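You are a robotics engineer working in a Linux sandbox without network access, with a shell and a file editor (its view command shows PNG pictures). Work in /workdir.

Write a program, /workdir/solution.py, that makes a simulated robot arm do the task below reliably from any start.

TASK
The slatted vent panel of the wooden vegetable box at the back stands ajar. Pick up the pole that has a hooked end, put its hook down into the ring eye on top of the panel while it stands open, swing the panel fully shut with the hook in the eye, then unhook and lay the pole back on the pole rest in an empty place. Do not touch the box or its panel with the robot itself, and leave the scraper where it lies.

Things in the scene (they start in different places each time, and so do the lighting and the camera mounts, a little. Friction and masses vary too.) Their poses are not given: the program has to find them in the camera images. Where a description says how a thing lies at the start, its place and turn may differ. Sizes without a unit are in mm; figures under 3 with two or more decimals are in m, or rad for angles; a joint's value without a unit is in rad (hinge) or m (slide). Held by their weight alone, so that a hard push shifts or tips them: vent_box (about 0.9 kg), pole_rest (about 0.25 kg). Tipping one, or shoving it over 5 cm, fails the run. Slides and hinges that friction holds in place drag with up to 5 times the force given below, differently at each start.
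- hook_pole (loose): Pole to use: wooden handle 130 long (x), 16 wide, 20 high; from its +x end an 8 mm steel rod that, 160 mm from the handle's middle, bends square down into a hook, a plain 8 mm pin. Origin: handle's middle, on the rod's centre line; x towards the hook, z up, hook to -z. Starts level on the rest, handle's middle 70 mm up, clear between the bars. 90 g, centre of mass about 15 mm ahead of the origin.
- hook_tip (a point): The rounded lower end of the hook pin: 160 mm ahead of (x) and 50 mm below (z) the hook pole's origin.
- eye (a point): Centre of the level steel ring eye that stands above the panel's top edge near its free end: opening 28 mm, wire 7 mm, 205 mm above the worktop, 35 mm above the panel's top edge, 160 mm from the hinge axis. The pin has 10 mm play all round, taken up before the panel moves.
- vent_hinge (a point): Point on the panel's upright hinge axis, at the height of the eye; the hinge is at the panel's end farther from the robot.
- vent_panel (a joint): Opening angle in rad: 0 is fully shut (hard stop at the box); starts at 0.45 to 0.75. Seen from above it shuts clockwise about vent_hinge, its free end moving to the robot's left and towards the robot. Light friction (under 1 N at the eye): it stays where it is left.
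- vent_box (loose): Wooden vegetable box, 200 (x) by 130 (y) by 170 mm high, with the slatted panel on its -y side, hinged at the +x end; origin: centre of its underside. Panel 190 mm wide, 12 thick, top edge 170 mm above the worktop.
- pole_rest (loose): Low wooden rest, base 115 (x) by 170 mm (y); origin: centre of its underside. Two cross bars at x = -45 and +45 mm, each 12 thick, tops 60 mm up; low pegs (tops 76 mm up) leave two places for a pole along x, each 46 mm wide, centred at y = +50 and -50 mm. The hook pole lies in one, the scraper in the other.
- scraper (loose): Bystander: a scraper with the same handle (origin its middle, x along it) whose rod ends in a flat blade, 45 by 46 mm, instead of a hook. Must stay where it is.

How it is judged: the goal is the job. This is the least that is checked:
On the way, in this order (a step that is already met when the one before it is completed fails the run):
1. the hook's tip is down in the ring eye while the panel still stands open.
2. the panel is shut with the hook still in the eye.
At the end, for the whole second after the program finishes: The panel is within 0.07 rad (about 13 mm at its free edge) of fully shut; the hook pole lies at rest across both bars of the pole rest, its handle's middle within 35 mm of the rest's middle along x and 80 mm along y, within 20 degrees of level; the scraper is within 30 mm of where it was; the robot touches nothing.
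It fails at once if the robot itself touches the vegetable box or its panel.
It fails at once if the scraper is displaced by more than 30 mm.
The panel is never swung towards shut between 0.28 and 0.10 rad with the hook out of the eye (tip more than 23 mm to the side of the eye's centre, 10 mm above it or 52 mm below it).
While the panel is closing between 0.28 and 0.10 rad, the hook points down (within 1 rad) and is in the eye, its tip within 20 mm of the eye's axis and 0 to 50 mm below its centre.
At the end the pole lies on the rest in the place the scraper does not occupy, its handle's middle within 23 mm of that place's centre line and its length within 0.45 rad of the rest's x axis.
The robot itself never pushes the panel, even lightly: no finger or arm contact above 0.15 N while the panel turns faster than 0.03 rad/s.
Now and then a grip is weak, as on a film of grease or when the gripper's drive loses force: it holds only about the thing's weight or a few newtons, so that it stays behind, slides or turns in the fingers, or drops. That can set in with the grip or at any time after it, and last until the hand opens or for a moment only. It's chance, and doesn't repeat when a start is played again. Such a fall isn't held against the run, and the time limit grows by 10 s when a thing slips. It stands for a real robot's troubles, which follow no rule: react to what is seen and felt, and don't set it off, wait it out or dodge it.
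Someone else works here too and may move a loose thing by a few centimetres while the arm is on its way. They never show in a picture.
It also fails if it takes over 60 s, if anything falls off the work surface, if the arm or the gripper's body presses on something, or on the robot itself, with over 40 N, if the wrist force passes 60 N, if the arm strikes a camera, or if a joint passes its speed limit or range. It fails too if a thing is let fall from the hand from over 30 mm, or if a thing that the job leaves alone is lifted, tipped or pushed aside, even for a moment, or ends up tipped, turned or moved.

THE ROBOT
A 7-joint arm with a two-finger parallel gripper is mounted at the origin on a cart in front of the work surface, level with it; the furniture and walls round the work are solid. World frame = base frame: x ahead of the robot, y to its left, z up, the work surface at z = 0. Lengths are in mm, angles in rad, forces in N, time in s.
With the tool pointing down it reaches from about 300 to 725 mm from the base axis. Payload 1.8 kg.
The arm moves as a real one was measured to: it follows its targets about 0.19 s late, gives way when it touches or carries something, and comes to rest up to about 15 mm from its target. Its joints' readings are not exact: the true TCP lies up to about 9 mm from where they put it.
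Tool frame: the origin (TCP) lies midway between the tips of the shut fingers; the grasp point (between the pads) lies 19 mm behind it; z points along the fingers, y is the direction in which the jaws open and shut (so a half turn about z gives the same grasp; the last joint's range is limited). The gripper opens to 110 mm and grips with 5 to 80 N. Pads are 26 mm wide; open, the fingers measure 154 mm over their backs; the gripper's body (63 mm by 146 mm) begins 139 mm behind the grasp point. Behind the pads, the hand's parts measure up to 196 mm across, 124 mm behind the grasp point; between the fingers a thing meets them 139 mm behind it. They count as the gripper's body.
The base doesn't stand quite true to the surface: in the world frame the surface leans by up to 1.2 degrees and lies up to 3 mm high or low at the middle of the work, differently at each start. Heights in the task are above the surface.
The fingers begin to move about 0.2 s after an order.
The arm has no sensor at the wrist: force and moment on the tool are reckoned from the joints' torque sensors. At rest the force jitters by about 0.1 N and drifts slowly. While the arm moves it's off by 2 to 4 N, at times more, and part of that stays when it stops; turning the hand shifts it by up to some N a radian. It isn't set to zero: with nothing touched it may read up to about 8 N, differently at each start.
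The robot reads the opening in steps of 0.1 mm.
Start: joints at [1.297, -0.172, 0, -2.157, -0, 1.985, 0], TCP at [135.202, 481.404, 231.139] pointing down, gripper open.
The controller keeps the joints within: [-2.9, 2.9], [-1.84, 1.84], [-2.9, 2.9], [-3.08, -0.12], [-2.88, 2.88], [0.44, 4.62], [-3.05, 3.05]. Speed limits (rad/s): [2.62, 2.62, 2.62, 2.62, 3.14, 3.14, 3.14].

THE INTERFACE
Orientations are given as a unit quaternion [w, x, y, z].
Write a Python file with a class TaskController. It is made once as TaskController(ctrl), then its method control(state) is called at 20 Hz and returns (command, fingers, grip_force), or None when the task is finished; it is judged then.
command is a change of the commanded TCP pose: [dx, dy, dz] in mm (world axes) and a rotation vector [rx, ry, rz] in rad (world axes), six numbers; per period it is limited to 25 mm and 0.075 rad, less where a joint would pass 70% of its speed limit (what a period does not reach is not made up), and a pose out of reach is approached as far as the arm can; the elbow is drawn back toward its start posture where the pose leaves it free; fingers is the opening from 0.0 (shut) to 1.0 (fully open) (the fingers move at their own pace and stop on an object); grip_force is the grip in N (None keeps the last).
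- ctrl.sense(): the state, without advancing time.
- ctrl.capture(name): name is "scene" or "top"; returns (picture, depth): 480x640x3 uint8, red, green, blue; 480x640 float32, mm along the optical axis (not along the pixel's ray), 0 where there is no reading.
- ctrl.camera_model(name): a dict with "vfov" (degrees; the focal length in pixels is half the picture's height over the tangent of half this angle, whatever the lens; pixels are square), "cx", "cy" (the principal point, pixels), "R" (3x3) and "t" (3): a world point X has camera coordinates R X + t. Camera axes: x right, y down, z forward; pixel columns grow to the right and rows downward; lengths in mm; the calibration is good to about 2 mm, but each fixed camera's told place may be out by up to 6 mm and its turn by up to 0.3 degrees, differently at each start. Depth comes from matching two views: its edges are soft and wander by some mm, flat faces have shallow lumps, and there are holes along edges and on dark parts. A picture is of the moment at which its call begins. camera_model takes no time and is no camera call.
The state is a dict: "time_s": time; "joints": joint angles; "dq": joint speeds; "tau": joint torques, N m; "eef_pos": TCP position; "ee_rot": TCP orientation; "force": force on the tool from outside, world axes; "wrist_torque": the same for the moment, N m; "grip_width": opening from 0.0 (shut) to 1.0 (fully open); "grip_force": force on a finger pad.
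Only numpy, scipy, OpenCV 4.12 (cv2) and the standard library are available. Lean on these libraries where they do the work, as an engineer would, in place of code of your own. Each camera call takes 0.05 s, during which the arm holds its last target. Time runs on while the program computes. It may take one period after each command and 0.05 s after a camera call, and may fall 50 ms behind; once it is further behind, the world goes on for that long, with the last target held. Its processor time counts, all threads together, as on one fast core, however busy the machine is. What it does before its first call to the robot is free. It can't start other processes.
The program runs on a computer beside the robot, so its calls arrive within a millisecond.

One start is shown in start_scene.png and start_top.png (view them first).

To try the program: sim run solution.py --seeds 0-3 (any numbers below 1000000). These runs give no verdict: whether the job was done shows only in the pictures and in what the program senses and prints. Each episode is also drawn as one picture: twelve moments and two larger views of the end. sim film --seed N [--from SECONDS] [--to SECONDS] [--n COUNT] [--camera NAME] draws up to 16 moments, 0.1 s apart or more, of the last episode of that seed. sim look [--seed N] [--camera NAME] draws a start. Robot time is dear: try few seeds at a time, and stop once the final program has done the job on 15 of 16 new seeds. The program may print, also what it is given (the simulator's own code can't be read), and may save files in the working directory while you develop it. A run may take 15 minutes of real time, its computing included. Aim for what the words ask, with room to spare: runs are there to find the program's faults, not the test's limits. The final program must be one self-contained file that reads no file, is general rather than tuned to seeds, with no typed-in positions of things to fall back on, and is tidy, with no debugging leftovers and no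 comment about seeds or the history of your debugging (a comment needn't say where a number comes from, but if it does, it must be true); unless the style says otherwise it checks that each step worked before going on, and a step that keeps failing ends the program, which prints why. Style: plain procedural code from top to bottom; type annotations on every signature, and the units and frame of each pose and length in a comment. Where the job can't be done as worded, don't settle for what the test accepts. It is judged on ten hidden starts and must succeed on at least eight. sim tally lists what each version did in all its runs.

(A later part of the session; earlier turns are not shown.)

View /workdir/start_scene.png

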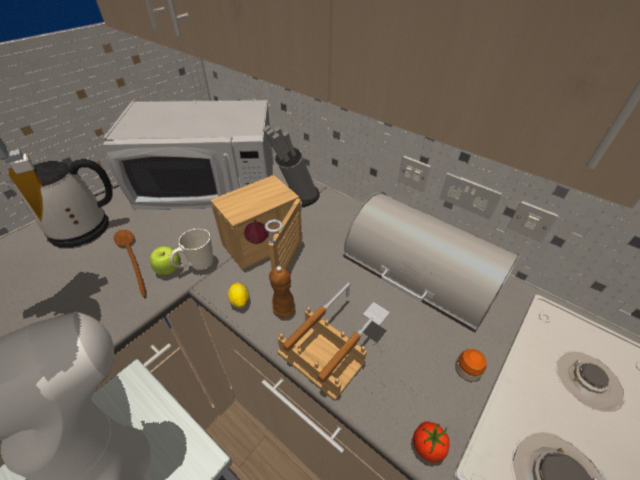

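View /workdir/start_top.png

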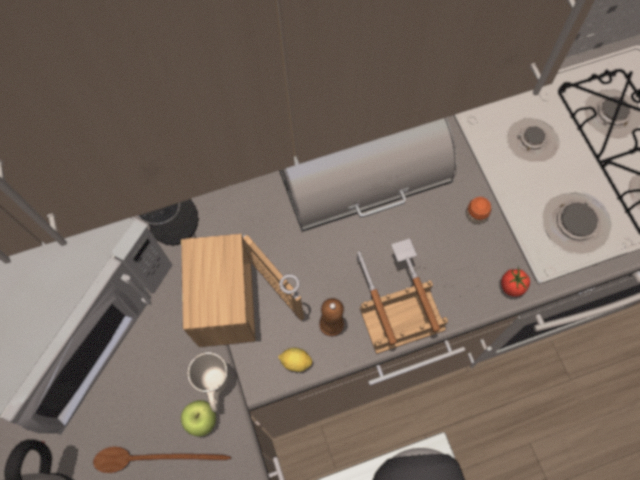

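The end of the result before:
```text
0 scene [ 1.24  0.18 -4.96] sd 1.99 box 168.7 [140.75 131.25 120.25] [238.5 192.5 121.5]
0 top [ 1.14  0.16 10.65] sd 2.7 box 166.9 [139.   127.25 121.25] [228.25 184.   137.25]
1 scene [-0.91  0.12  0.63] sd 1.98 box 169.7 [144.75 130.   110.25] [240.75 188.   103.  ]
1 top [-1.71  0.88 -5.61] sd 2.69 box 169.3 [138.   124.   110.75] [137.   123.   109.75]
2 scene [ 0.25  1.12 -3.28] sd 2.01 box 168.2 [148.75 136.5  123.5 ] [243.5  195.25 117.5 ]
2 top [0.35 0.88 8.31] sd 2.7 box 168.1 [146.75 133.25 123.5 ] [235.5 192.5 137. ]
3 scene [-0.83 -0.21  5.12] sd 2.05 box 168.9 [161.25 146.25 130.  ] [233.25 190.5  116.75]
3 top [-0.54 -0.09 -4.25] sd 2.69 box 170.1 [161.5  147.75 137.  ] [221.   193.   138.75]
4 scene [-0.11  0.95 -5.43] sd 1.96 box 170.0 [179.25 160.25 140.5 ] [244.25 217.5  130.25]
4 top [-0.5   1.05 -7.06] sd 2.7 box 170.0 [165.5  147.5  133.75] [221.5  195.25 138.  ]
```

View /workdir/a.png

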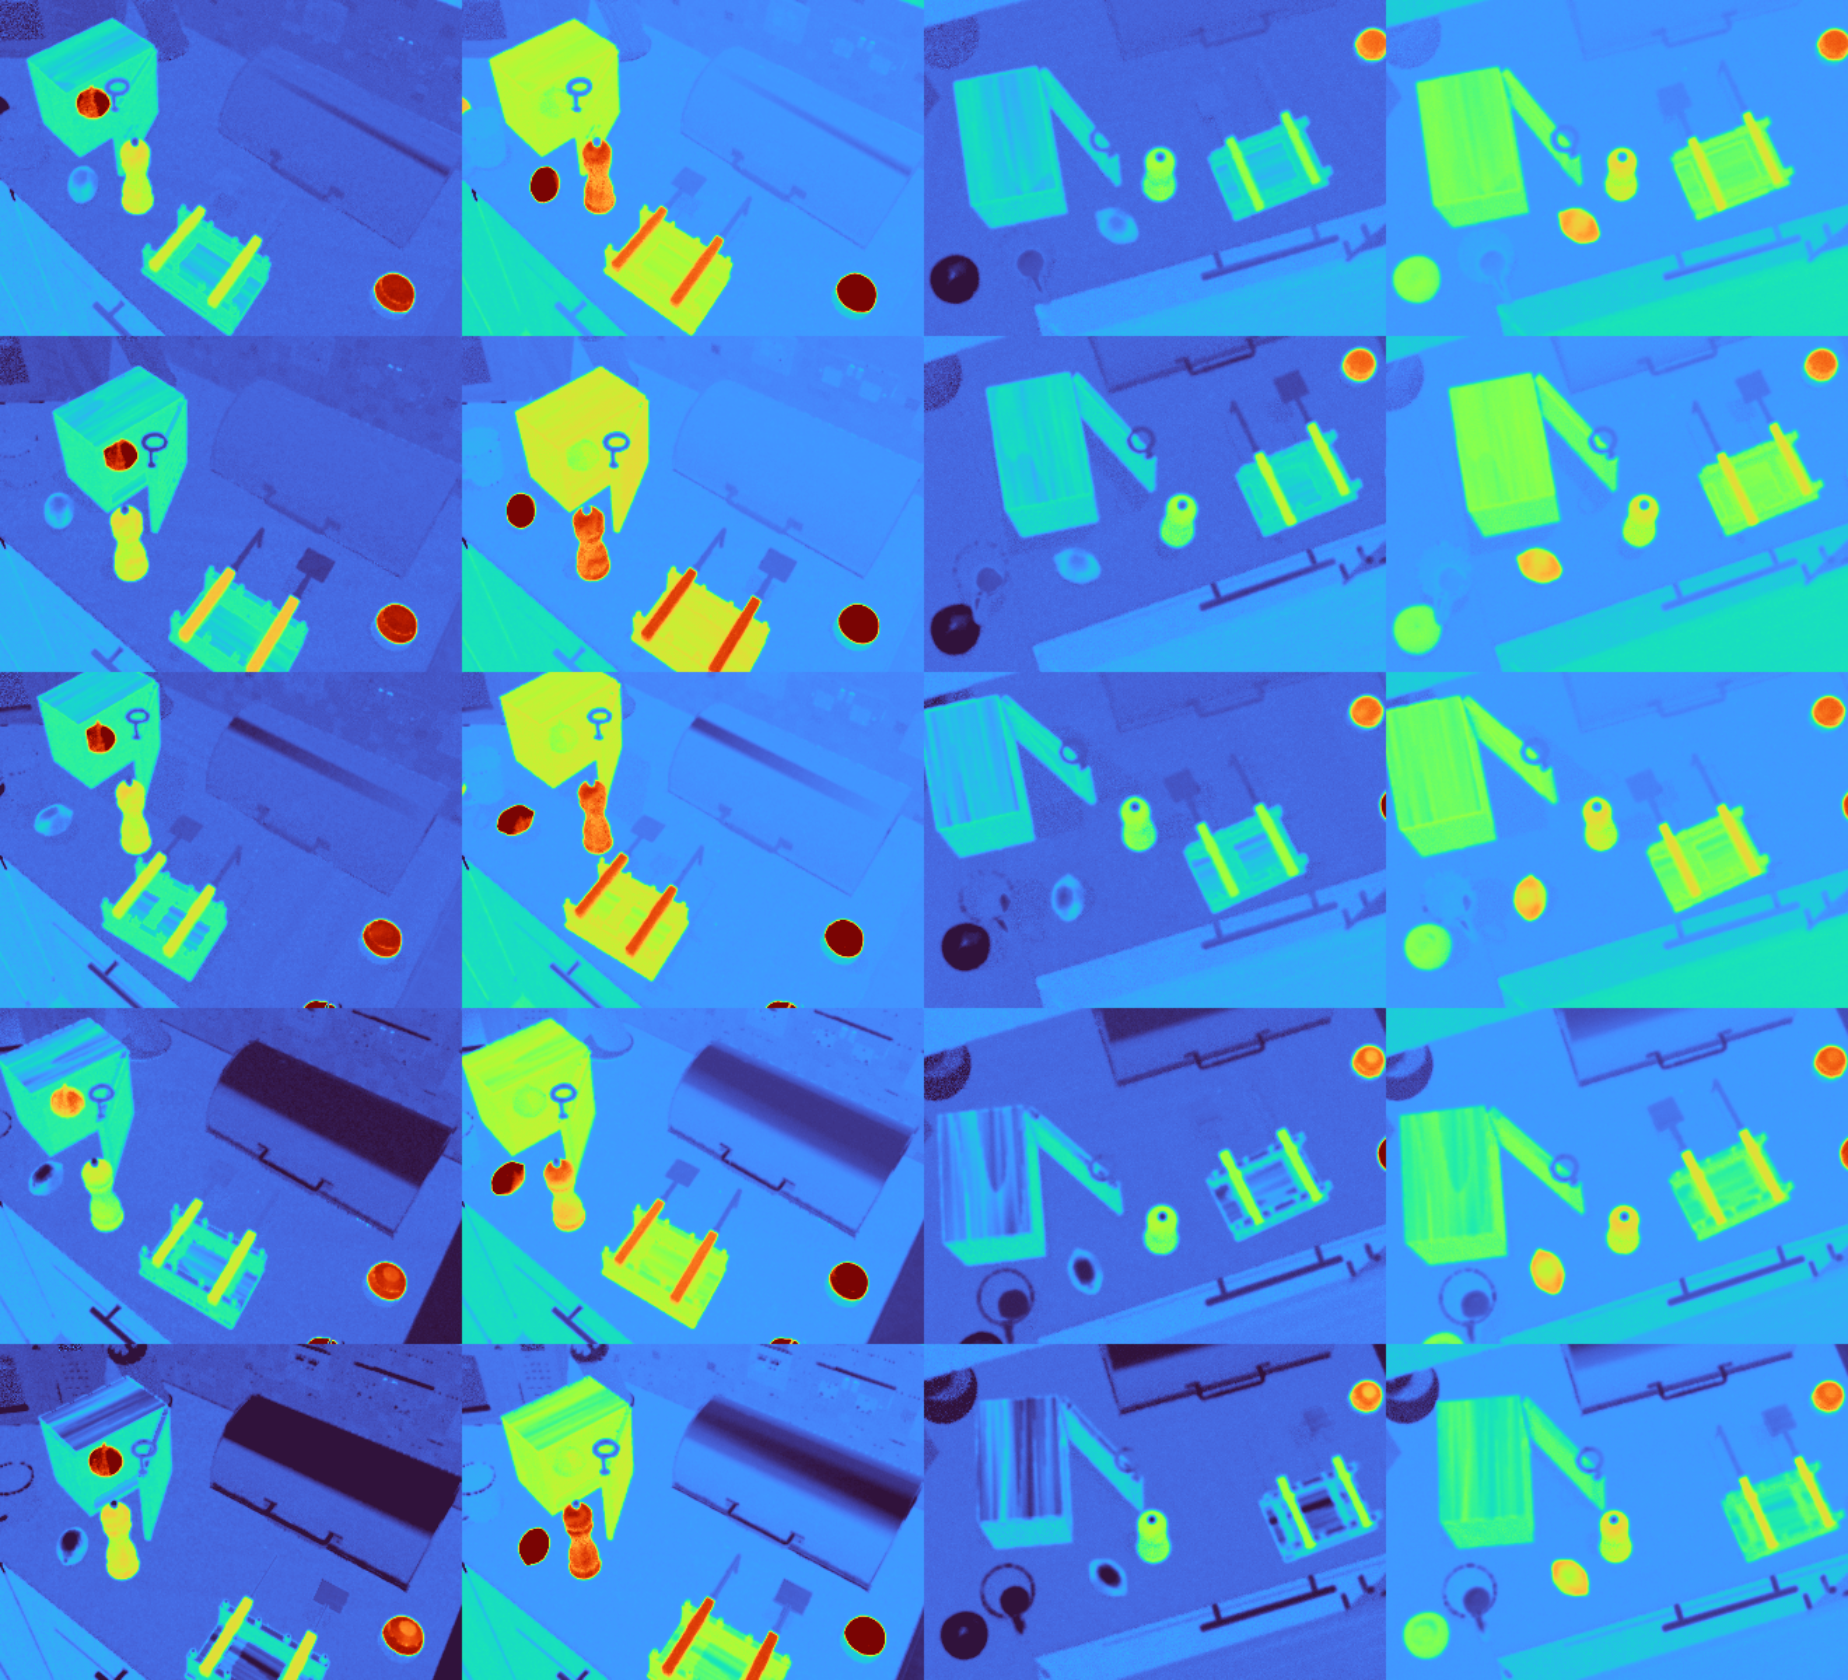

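```bash
cd /workdir; cat > vis.py <<'E'
from itertools import product
from typing import NamedTuple
import cv2, numpy as np
from scipy.spatial.transform import Rotation
from scipy import ndimage
Array=np.ndarray
WOOD,HANDLE,STEEL=0,1,2
class View(NamedTuple):
    R: Array; t: Array; f: float; c: Array; maps: Array; depth: Array
def make_view(pic,depth,m,shift=np.zeros(3)):
    L=np.log(pic.astype(np.float32)+8)
    maps=np.dstack([L[...,0]-L[...,2],1.5*(L[...,0]-L[...,1]),L[...,2]-0.7*L[...,0]])
    R=np.array(m['R'])
    return View(R,np.array(m['t'])-R@shift,240/np.tan(np.radians(m['vfov'])/2),np.array([m['cx'],m['cy']]),maps,depth)
def project(v,X):
    P=X@v.R.T+v.t
    return P[...,:2]/P[...,2:]*v.f+v.c
def cloud(v):
    r,c=np.mgrid[:480,:640]
    d=np.where(v.depth>0,v.depth,np.nan)
    return (np.dstack([(c-v.c[0])/v.f*d,(r-v.c[1])/v.f*d,d])-v.t)@v.R
def pose(p,rv=(0,0,0)):
    T=np.eye(4);T[:3,:3]=Rotation.from_rotvec(rv).as_matrix();T[:3,3]=p;return T
def apply(T,X): return X@T[:3,:3].T+T[:3,3]
def surface(v):
    P=cloud(v)[::3,::3].reshape(-1,3)
    P=P[(abs(P[:,2])<30)&(np.hypot(P[:,0],P[:,1])<800)&(P[:,0]>300)]
    A=np.c_[P[:,:2],np.ones(len(P))];w=np.ones(len(P),bool)
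    for t in (15,10,6,5,5):
        c=np.linalg.lstsq(A[w],P[w,2],rcond=None)[0];w=abs(A@c-P[:,2])<t
    return pose((0,0,c[2]),(c[1],-c[0],0))
class Model(NamedTuple):
    blocks: tuple; wires: tuple; channel:int
ring=[(17.5*np.cos(a),17.5*np.sin(a),0) for a in np.linspace(0,2*np.pi,25)]
POLE=Model((((-65,-8,-10),(65,8,10)),),(((70,0,0),(157,0,0)),((160,0,-8),(160,0,-46))),HANDLE)
HND=Model((((-65,-8,-10),(65,8,10)),),(),HANDLE)
BOX=Model((((-100,-65,0),(100,65,170)),),(),WOOD)
REST=Model((((-57.5,-85,0),(57.5,85,10)),((-51,-85,10),(-39,85,60)),((39,-85,10),(51,85,60))),(),WOOD)
RING=Model((),tuple(zip(ring[:-1],ring[1:])),STEEL)
def along(a,b,step):
    a,b=np.array(a,float),np.array(b,float);L=np.linalg.norm(b-a);n=max(1,round(L/step))
    return a+np.outer((np.arange(n)+.5)/n,b-a),np.tile((b-a)/L,(n,1))
def outline(v,model,T):
    cam=apply(np.linalg.inv(T),-v.R.T@v.t)
    P,D,K,C=[],[],[],[]
    for b in model.blocks:
        B=np.array(b,float);seen=np.array([cam<B[0],cam>B[1]])
        for ax,s1,s2 in product(range(3),(0,1),(0,1)):
            i,j=(ax+1)%3,(ax+2)%3
            if seen[s1,i]==seen[s2,j]: continue
            e=B.copy();e[:,i]=B[s1,i];e[:,j]=B[s2,j]
            p,d=along(e[0],e[1],6)
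            keep=np.ones(len(p),bool)
            for o in model.blocks:
                if o is not b:
                    h=(np.array(o)[:,None]+[[[-1]],[[1]]]-cam)/(p-cam)
                    keep&=h.min(0).max(1)>h.max(0).min(1)
            P.append(p[keep]);D.append(d[keep]);K+=[model.channel]*keep.sum();C+=[B.mean(0)]*keep.sum()
    for a,b in model.wires:
        p,d=along(a,b,4);P.append(p);D.append(d);K+=[STEEL]*len(p);C+=list(p)
    P,D,K,C=np.vstack(P),np.vstack(D),np.array(K),np.array(C)
    u=project(v,apply(T,P));t=project(v,apply(T,P+D))-u
    n=t[:,::-1]*[1,-1]/np.linalg.norm(t,axis=1,keepdims=True)
    n[((u-project(v,apply(T,C)))*n).sum(1)<0]*=-1
    return P,n,K
def sample(v,u,K):
    u=u.astype(np.float32)
    m=cv2.remap(v.maps,u[...,0],u[...,1],cv2.INTER_LINEAR,borderMode=cv2.BORDER_REPLICATE)
    return m[np.arange(len(K)),:,K]
def contrast(v,u,n,K):
    n=n[:,None];wire=(K==STEEL)[:,None]
    a,b=sample(v,u-n,K),sample(v,u+n,K)
    mid=(a+b+sample(v,u,K))/3
    l,r=mid-sample(v,u-3*n,K),mid-sample(v,u+3*n,K)
    return np.where(wire,1.5*(l+r)-1.0*abs(l-r),a-b)
def visible(v,X):
    u=np.clip(project(v,X).round().astype(int),0,[639,479]);d=v.depth[u[:,1],u[:,0]]
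    return (d==0)|(d>(X@v.R.T+v.t)[:,2]-40)
def refine(views,model,T0,sigma,reach=(6,4,3,2,2)):
    x=np.zeros(6);T=T0;sigma=np.array(sigma,float)
    for r in reach:
        J,e,n_all=[],[],0
        off=np.arange(-r,r+.01,.25)
        for v in views:
            P,n,K=outline(v,model,T);X=apply(T,P);u=project(v,X)
            c=contrast(v,u[:,None]+off[None,:,None]*n[:,None],n,K)
            k=c.argmax(1);s=c.max(1)
            ok=(s>.06)&(k>0)&(k<len(off)-1)&visible(v,X)
            Jv=np.stack([((project(v,apply(T@pose(d[:3],d[3:]),P))-u)*n).sum(1)/1e-3 for d in np.eye(6)*1e-3],1)
            w=np.minimum(s/.2,1)
            J.append(np.c_[Jv,w][ok]);e.append(off[k][ok]);n_all+=len(P)
        J,e=np.vstack(J),np.concatenate(e);w0=J[:,6];J=J[:,:6]*sigma;w=w0;dx=np.zeros(6)
        for _ in range(5):
            dx=np.linalg.solve((J.T*w)@J+np.eye(6),(J.T*w)@e-x)
            w=w0/(1+((e-J@dx)/(r/4))**2)
        x=x+dx;d=x*sigma;T=T0@pose(d[:3],d[3:])
    res=e-J@dx
    return T,(abs(res)<1).sum()/n_all,res
def search(views,model,T0,cands):
    score=np.zeros(len(cands))
    for v in views:
        P,n,K=outline(v,model,T0)
        X=np.einsum('cij,pj->pci',cands[:,:3,:3],P)+cands[:,:3,3]
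        score+=np.clip(contrast(v,project(v,X),n,K),-.1,.25).sum(0)
    return cands[score.argmax()]
def blobs(mask,amin):
    n,lab,st,_=cv2.connectedComponentsWithStats(mask.astype(np.uint8))
    return [lab==i for i in range(1,n) if st[i,4]>=amin]
def draw(im,v,model,T,z,o,col=(0,255,0)):
    P,n,K=outline(v,model,T)
    for p in (project(v,apply(T,P))+.5-o)*z: cv2.circle(im,(int(p[0]),int(p[1])),1,col,-1)
E
cat > t1.py <<'E'
from vis import *
import pickle,time
np.set_printoptions(precision=1,suppress=True,linewidth=200)
def yaw(T): return np.arctan2(T[1,0],T[0,0])
def p4(T): return np.r_[T[:3,3],np.degrees(yaw(T))]
rows=[]
for k in range(5):
    d=pickle.load(open(f'data/p{k}.pkl','rb'));row=[];out={}
    for n,o in (('scene',(190,150)),('top',(160,180))):
        pic,dep=d[n][0];v=make_view(pic,dep,d[n+'_m']);S=surface(v);P=apply(np.linalg.inv(S),cloud(v))
        ref=np.median(v.maps[abs(P[...,2])<4],0);M=v.maps-ref
        z=4;im=cv2.resize(pic[o[1]:o[1]+270,o[0]:o[0]+340],None,fx=z,fy=z,interpolation=cv2.INTER_CUBIC)
        top=(M[...,0]>.2)&(abs(P[...,2]-170)<10)
        top=ndimage.binary_opening(ndimage.binary_closing(top),np.ones((11,11)))
        b=max(blobs(top,300),key=np.sum);Q=P[b];Q=Q[abs(Q[:,2]-170)<10]
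        c,s,a=cv2.minAreaRect(Q[:,:2].astype(np.float32));a=np.radians(a+(90 if s[0]<s[1] else 0));a=(a+np.pi/2)%np.pi-np.pi/2
        t0=time.time();B,q,res=refine([v],BOX,S@pose((*c,0),(0,0,a)),(20,20,0,0,0,.2));draw(im,v,BOX,B,z,o)
        print(k,n,'box',np.array(s),p4(B),round(q,2),res.std().round(2),round(time.time()-t0,3))
        c=np.array([B@pose((95,-72,205),(0,0,a))@pose((-r,0,0)) for a in np.arange(-.05,1,.015) for r in range(150,171,3)])
        E=search([v],RING,c[0],c);E,q,res=refine([v],RING,E,(10,10,0,0,0,0),(3,2,2));draw(im,v,RING,E,z,o)
        print('   ring',E[:3,3],apply(np.linalg.inv(B),E[:3,3]),round(q,2))
        H=[]
        for b in blobs(M[...,1]>.42,100):
            Q=P[b];h=np.nanmedian(Q[:,2]);Q=Q[abs(Q[:,2]-h)<15]
            if not 50<h<90 or len(Q)<50: continue
            c,s,a=cv2.minAreaRect(Q[:,:2].astype(np.float32));a=np.radians(a+(90 if s[0]<s[1] else 0));a=(a+np.pi/2)%np.pi-np.pi/2
            if 100<max(s)<160 and min(s)<40:
                T,q,res=refine([v],HND,S@pose((*c,70),(0,0,a)),(20,20,0,0,0,.2));draw(im,v,POLE,T,z,o);H.append(T)
                print('   handle',h.round(1),np.array(s),p4(T),round(q,2))
        c=apply(np.linalg.inv(S),(H[0][:3,3]+H[1][:3,3])/2)
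        R,q,res=refine([v],REST,S@pose((*c[:2],0),(0,0,(yaw(H[0])+yaw(H[1]))/2)),(20,20,0,0,0,.2));draw(im,v,REST,R,z,o,(0,0,255))
        print('   rest',p4(R),round(q,2),[p4(np.linalg.inv(R)@h) for h in H])
        row.append(im)
    rows.append(np.hstack(row))
cv2.imwrite('a.png',rows[0][:,:1360,::-1]);cv2.imwrite('b.png',rows[4][:,1360:,::-1])
E
python3 t1.py
```

View /workdir/a.png

View /workdir/b.png

```text
0 scene box [134.5 206.3] [570.4 197.4  -3.2  -4.5] 0.84 0.39 0.008
   ring [507.4  56.8 200.2] [ -47.4 -144.4  205. ] 1.0
   handle 75.8 [128.5  20.4] [ 421.9 -151.5   63.     5.2] 0.48
   handle 75.6 [135.6  18.7] [ 451.6 -248.8   63.5    7. ] 0.64
   rest [ 443.2 -199.7   -6.6    5.3] 0.85 [array([-15.2,  50. ,  70. ,  -0.1]), array([  5.4, -49.7,  70. ,   1.7])]
0 top box [112.9 194.7] [567.  190.8  12.4  -3.4] 0.71 0.58 0.008
   ring [503.5  50.8 216.2] [ -51.3 -143.2  205. ] 1.0
Traceback (most recent call last):
  File "/workdir/t1.py", line 30, in <module>
    c=apply(np.linalg.inv(S),(H[0][:3,3]+H[1][:3,3])/2)
                              ~^^^
IndexError: list index out of range
```

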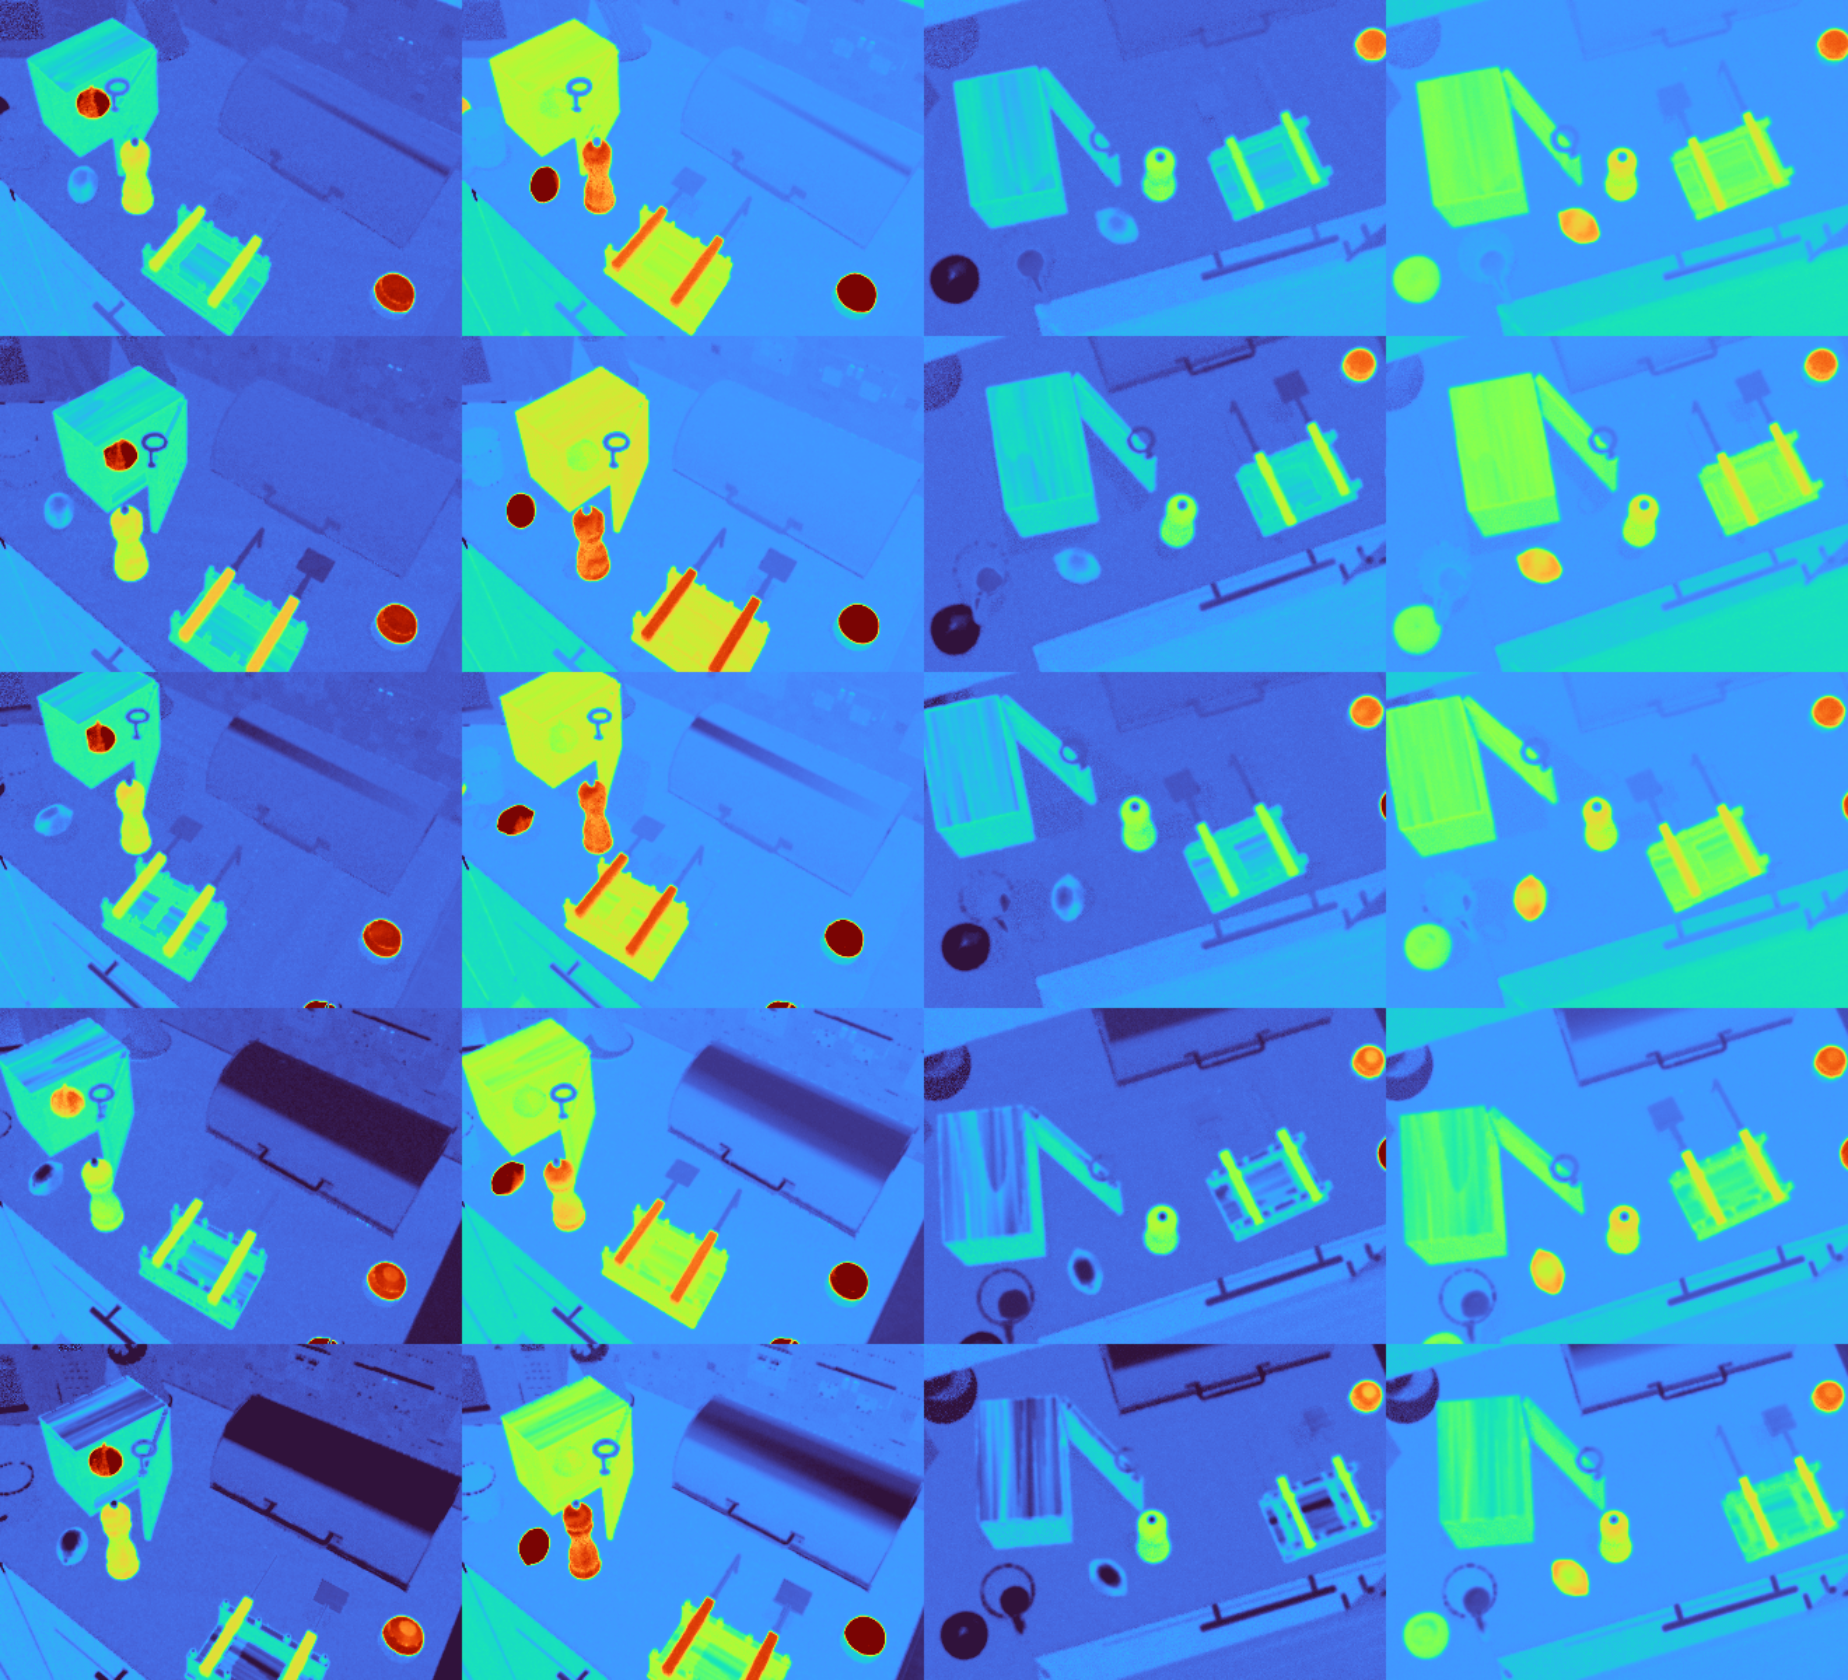

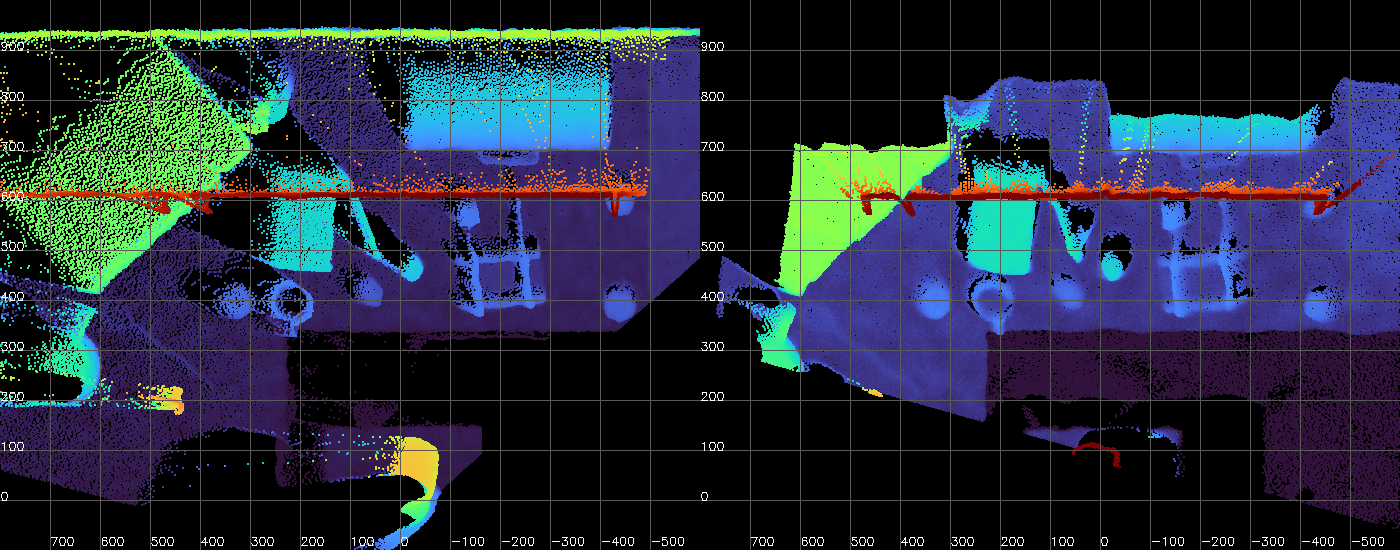

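```bash
cd /workdir; python3 - <<'E'
s=open('t1.py').read()
s=s.replace("        H=[]\n        for b in blobs(M[...,1]>.42,100):","""        if n=='top':
            H=[refine([v],HND,S@np.linalg.inv(S0)@h,(20,20,0,0,0,.2)) for h in H]
            for T,q,_ in H: print('   handle',p4(T),round(q,2));draw(im,v,POLE,T,z,o)
            H=[h[0] for h in H]
        else: H=[];S0=S
        for b in blobs(M[...,1]>.42,100) if n=='scene' else []:""")
open('t1.py','w').write(s)
E
python3 t1.py
```

```text
0 scene box [134.5 206.3] [570.4 197.4  -3.2  -4.5] 0.84 0.39 0.009
   ring [507.4  56.8 200.2] [ -47.4 -144.4  205. ] 1.0
   handle 75.8 [128.5  20.4] [ 421.9 -151.5   63.     5.2] 0.48
   handle 75.6 [135.6  18.7] [ 451.6 -248.8   63.5    7. ] 0.64
   rest [ 443.2 -199.7   -6.6    5.3] 0.85 [array([-15.2,  50. ,  70. ,  -0.1]), array([  5.4, -49.7,  70. ,   1.7])]
0 top box [112.9 194.7] [567.  190.8  12.4  -3.4] 0.71 0.58 0.008
   ring [503.5  50.8 216.2] [ -51.3 -143.2  205. ] 1.0
   handle [ 431.3 -154.4   79.7    3.3] 0.59
   handle [ 440.4 -254.7   79.9    7.8] 0.55
   rest [ 439.2 -203.8    9.9    5.9] 0.91 [array([-1.5, 49.9, 70. , -2.6]), array([ -2.8, -50.8,  70. ,   1.9])]
1 scene box [136.9 206.6] [602.  117.1  -0.4  -7.4] 0.74 0.61 0.008
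   ring [542.3 -25.6 205.3] [ -43.8 -149.2  205. ] 1.0
   handle 75.9 [133.   20.9] [ 434.3 -213.4   71.5    4.9] 0.57
   handle 76.5 [133.1  17.2] [ 458.  -311.7   71.1    4.3] 0.88
   rest [ 444.2 -262.5    1.3    3.4] 0.91 [array([-8. , 49.8, 70. ,  1.5]), array([  9.8, -49.7,  70. ,   0.8])]
1 top box [ 72.8 185.7] [548.  164.4  -4.3 -10.2] 0.01 0.0 0.008
   ring [512.6 -41.9 199.4] [  -5.5 -208.   205. ] 0.17
   handle [ 431.7 -207.7   64.9    1.7] 0.46
   handle [ 449.5 -310.2   63.     4.6] 0.64
   rest [ 437.5 -256.    -6.     3.9] 0.89 [array([-4.8, 49.7, 70. , -2.2]), array([  6. , -53.8,  70. ,   0.7])]
2 scene box [144.  211.5] [658.9 238.6   1.7  -3. ] 0.76 0.28 0.008
   ring [610.   76.6 203.6] [ -39.4 -160.7  205. ] 1.0
   handle 76.0 [133.7  22.1] [415.7 -98.6  64.6   9.1] 0.77
   handle 76.3 [128.7  20.5] [ 417.1 -199.3   62.8    8.9] 0.66
   rest [ 414.8 -147.5   -6.3    6.9] 0.81 [array([ 7.3, 49.6, 70. ,  2.1]), array([ -3.5, -50.5,  70. ,   2. ])]
2 top box [123.2 205. ] [664.  231.7  12.9  -2.7] 0.87 0.54 0.009
   ring [613.3  70.9 215.3] [ -42.2 -160.   205. ] 1.0
   handle [ 419.6 -102.5   76.7    6.5] 0.8
   handle [ 424.1 -202.8   75.3    5.7] 0.68
   rest [ 419.5 -151.7    6.     7.4] 0.94 [array([ 7. , 49.7, 70. , -0.9]), array([ -1.5, -50.3,  70. ,  -1.7])]
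3 scene box [136.7 200.4] [562.6 224.9   3.1 -10.9] 0.83 0.36 0.009
   ring [507.4  58.4 209.7] [ -25.1 -175.5  205. ] 1.0
   handle 74.5 [133.7  20.7] [ 446.9 -149.4   76.5    9. ] 0.54
   handle 76.9 [133.1  18.5] [ 452.5 -248.8   77.     8.1] 0.7
   rest [ 446.  -199.5    6.8    6.7] 0.84 [array([ 5.7, 49.5, 70. ,  2.3]), array([ -0.4, -49.9,  70. ,   1.4])]
3 top box [122.6 202.4] [562.9 223.6  -5.7 -11.1] 0.86 0.44 0.008
   ring [505.9  55.9 200.9] [ -26.3 -177.   205. ] 1.0
   handle [ 443.5 -148.4   67.7    5.2] 0.7
   handle [ 446.9 -248.5   68.1    4.8] 0.57
   rest [ 442.  -199.9   -2.1    6.7] 0.91 [array([ 6.6, 50.9, 70. , -1.5]), array([ -1.8, -49. ,  70. ,  -1.9])]
4 scene box [135.5 201.9] [617.  170.2  -2.6 -11.4] 0.72 0.51 0.008
   ring [552.2   7.2 199.8] [ -31.9 -169.5  205. ] 1.0
   handle 76.8 [130.9  19.6] [ 433.  -240.3   60.9    5.8] 0.66
   handle 78.2 [130.4  16.1] [ 440.6 -340.7   59.4    4.5] 0.84
   rest [ 434.1 -290.    -9.8    4. ] 0.88 [array([ 2.5, 50.7, 70. ,  1.8]), array([  3. , -50. ,  70. ,   0.5])]
4 top box [ 75.  202.9] [615.1 176.5  -4.8 -11.8] 0.22 0.33 0.007
   ring [546.2   0.2 198.2] [ -33.1 -184.1  205. ] 1.0
   handle [ 422.3 -242.    60.5    0.6] 0.52
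   handle [ 432.5 -341.9   59.    -0.8] 0.38
   rest [ 427.1 -292.2  -10.2    4.1] 0.84 [array([-1.6, 51.5, 70. , -3.4]), array([  1.5, -48.9,  70. ,  -4.8])]
```

View /workdir/a.png

View /workdir/b.png

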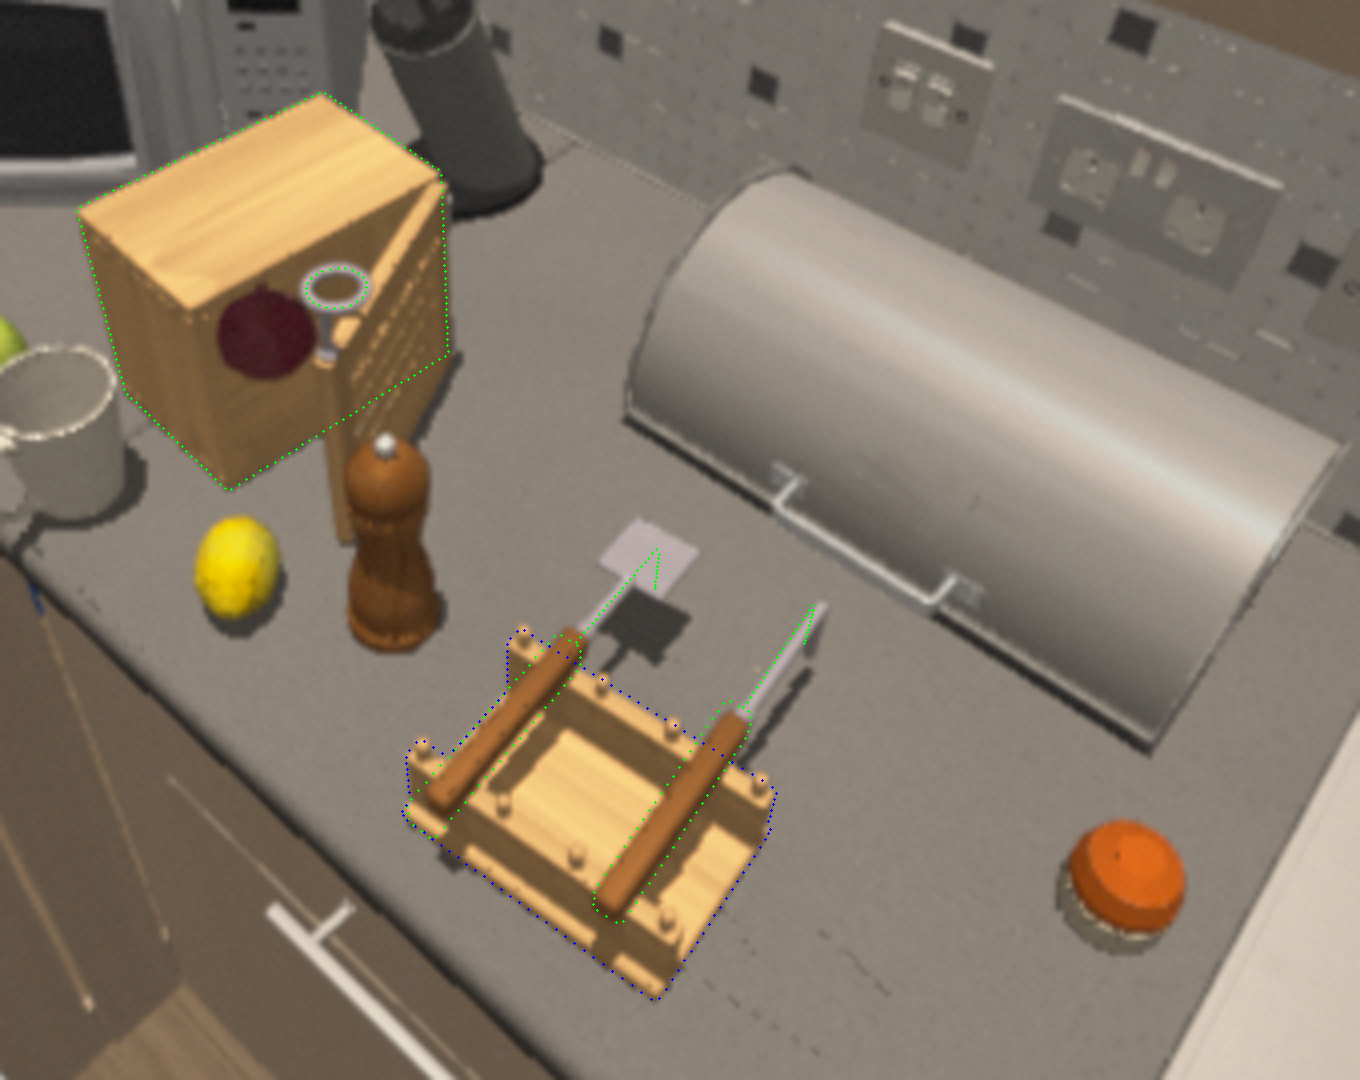

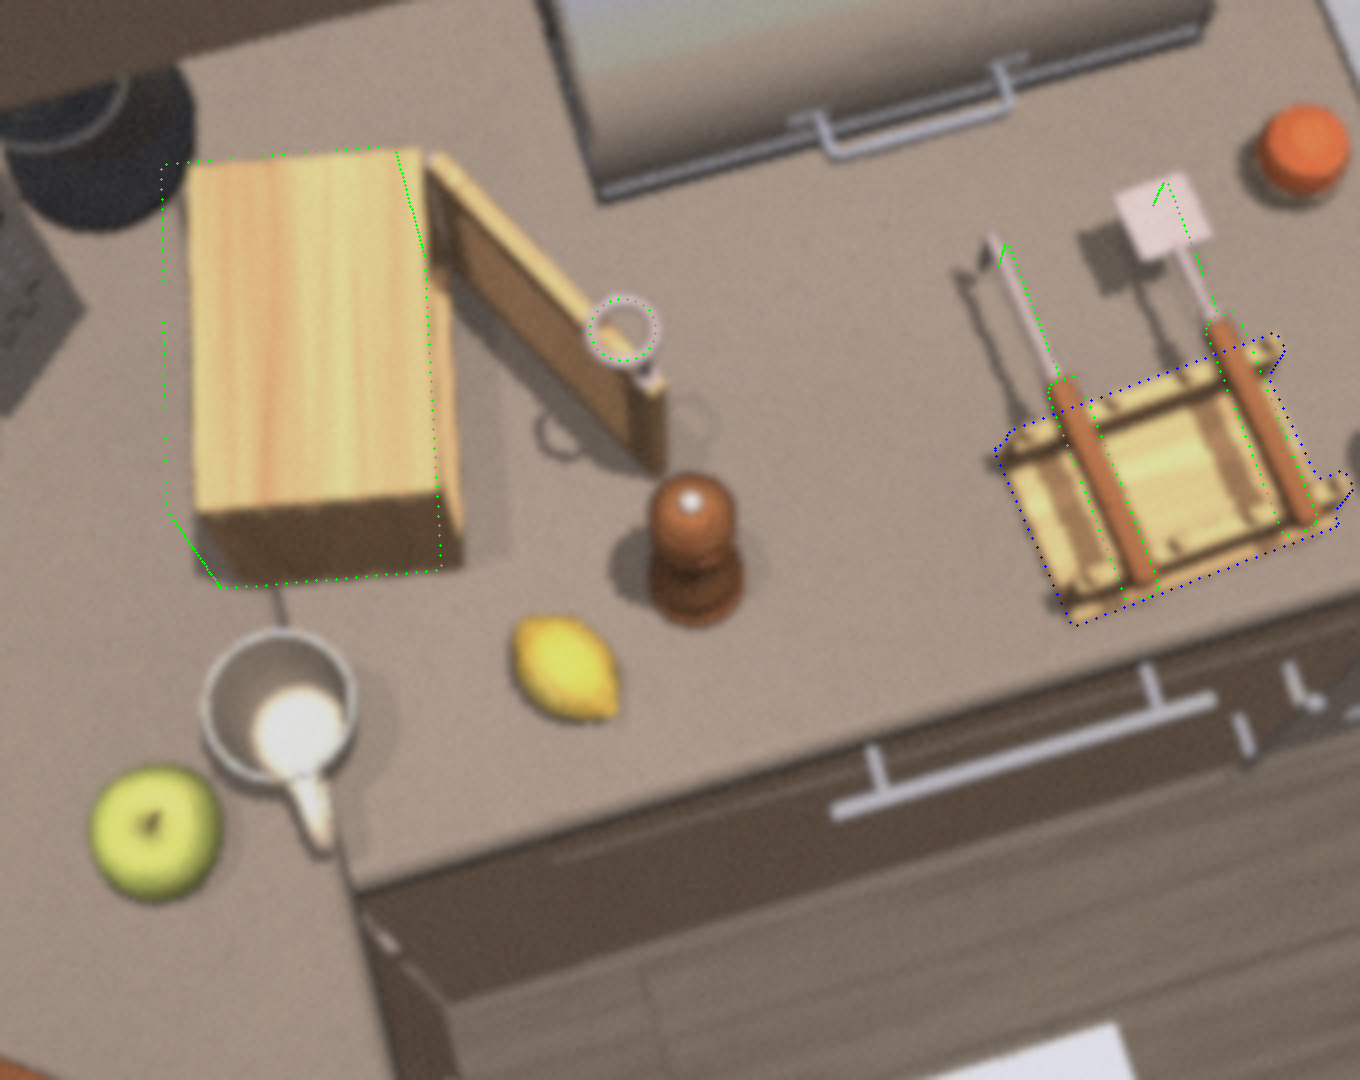

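```bash
cd /workdir; cat vis.py > ex1.py; cat >> ex1.py <<'E'
import pickle
def yaw(T): return np.arctan2(T[1,0],T[0,0])
def down(p,a): return pose(p,(0,0,a))@pose((0,0,0),(np.pi,0,0))
class TaskController:
    def __init__(s,c): s.c=c;s.g=s.run();s.log=[];s.shots=[];s.fing=.5;s.force=40
    def control(s,st):
        s.st=st
        try: d=next(s.g)
        except StopIteration:
            pickle.dump((s.log,s.shots),open('/workdir/data/ex1.pkl','wb'));return None
        s.log.append((st,s.aim.copy(),d,s.fing));return d,s.fing,s.force
    def tcp(s): return pose(s.st['eef_pos'],Rotation.from_quat(s.st['ee_rot'],scalar_first=True).as_rotvec())
    def shot(s,name):
        d={n:(*s.c.capture(n),s.c.camera_model(n)) for n in('scene','top')};s.shots.append((name,s.c.sense(),d));return d
    def move(s,G,v=300,settle=16):
        A=s.aim;dp=G[:3,3]-A[:3,3];dr=Rotation.from_matrix(G[:3,:3]@A[:3,:3].T).as_rotvec()
        n=int(max(np.linalg.norm(dp)/v,np.linalg.norm(dr)/.8,.3)*1.5*20);t=np.linspace(0,1,n+1);f=3*t*t-2*t**3
        for i in range(n):
            s.aim=pose(A[:3,3]+dp*f[i+1]);s.aim[:3,:3]=Rotation.from_rotvec(dr*f[i+1]).as_matrix()@A[:3,:3]
            yield np.r_[dp,dr]*(f[i+1]-f[i])
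        if settle:
            for i in range(8): yield np.zeros(6)
            for i in range(settle):
                T=s.tcp();yield .15*np.r_[G[:3,3]-T[:3,3],Rotation.from_matrix(G[:3,:3]@T[:3,:3].T).as_rotvec()]
    def wait(s,n):
        for i in range(n): yield np.zeros(6)
    def run(s):
        s.aim=s.tcp();d=s.shot('start');v=make_view(*d['scene']);S=surface(v);P=apply(np.linalg.inv(S),cloud(v))
        pole=np.array([449,-252,70.]);a=np.radians(6);eye=np.array([505,54,205.])
        g=pole+12*np.array([np.cos(a),np.sin(a),0])
        yield from s.move(down((330,250,300),.6),settle=0)
        yield from s.move(down(g+[0,0,170],a),settle=0)
        yield from s.move(down(g+[0,0,50],a));s.shot('hover')
        yield from s.move(down(g+[0,0,-19],a),100);s.shot('down')
        s.fing=0;yield from s.wait(24);s.shot('closed')
        yield from s.move(down(g+[0,0,40],a),100);s.shot('lift')
        yield from s.move(down(g+[0,0,200],a),settle=0)
        for b in (0,-.4,-.8,.4):
            yield from s.move(down(eye+[-148*np.cos(b),-148*np.sin(b),31+25],b));s.shot(f'eye{b}')
        yield from s.move(down(g+[0,0,200],a),settle=0)
        yield from s.move(down(g+[0,0,20],a));s.shot('back')
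        yield from s.move(down(g+[0,0,-19],a),50);s.fing=.5;yield from s.wait(20)
        yield from s.move(down(g+[0,0,100],a));s.shot('end')
E
sim run ex1.py --seeds 3; ls pics
```

```text
seed 3: ran (33.19 s, 0.09 s of it while the program computed)
  peaks (forces smoothed over 0.04 s; joint_speed as a share of its limit): {'wrist_N': 2.88, 'joint_speed': 0.32}
seed 3 drawn, picture: /workdir/pics/film_7_3.png
1 run
film_7_3.png
```

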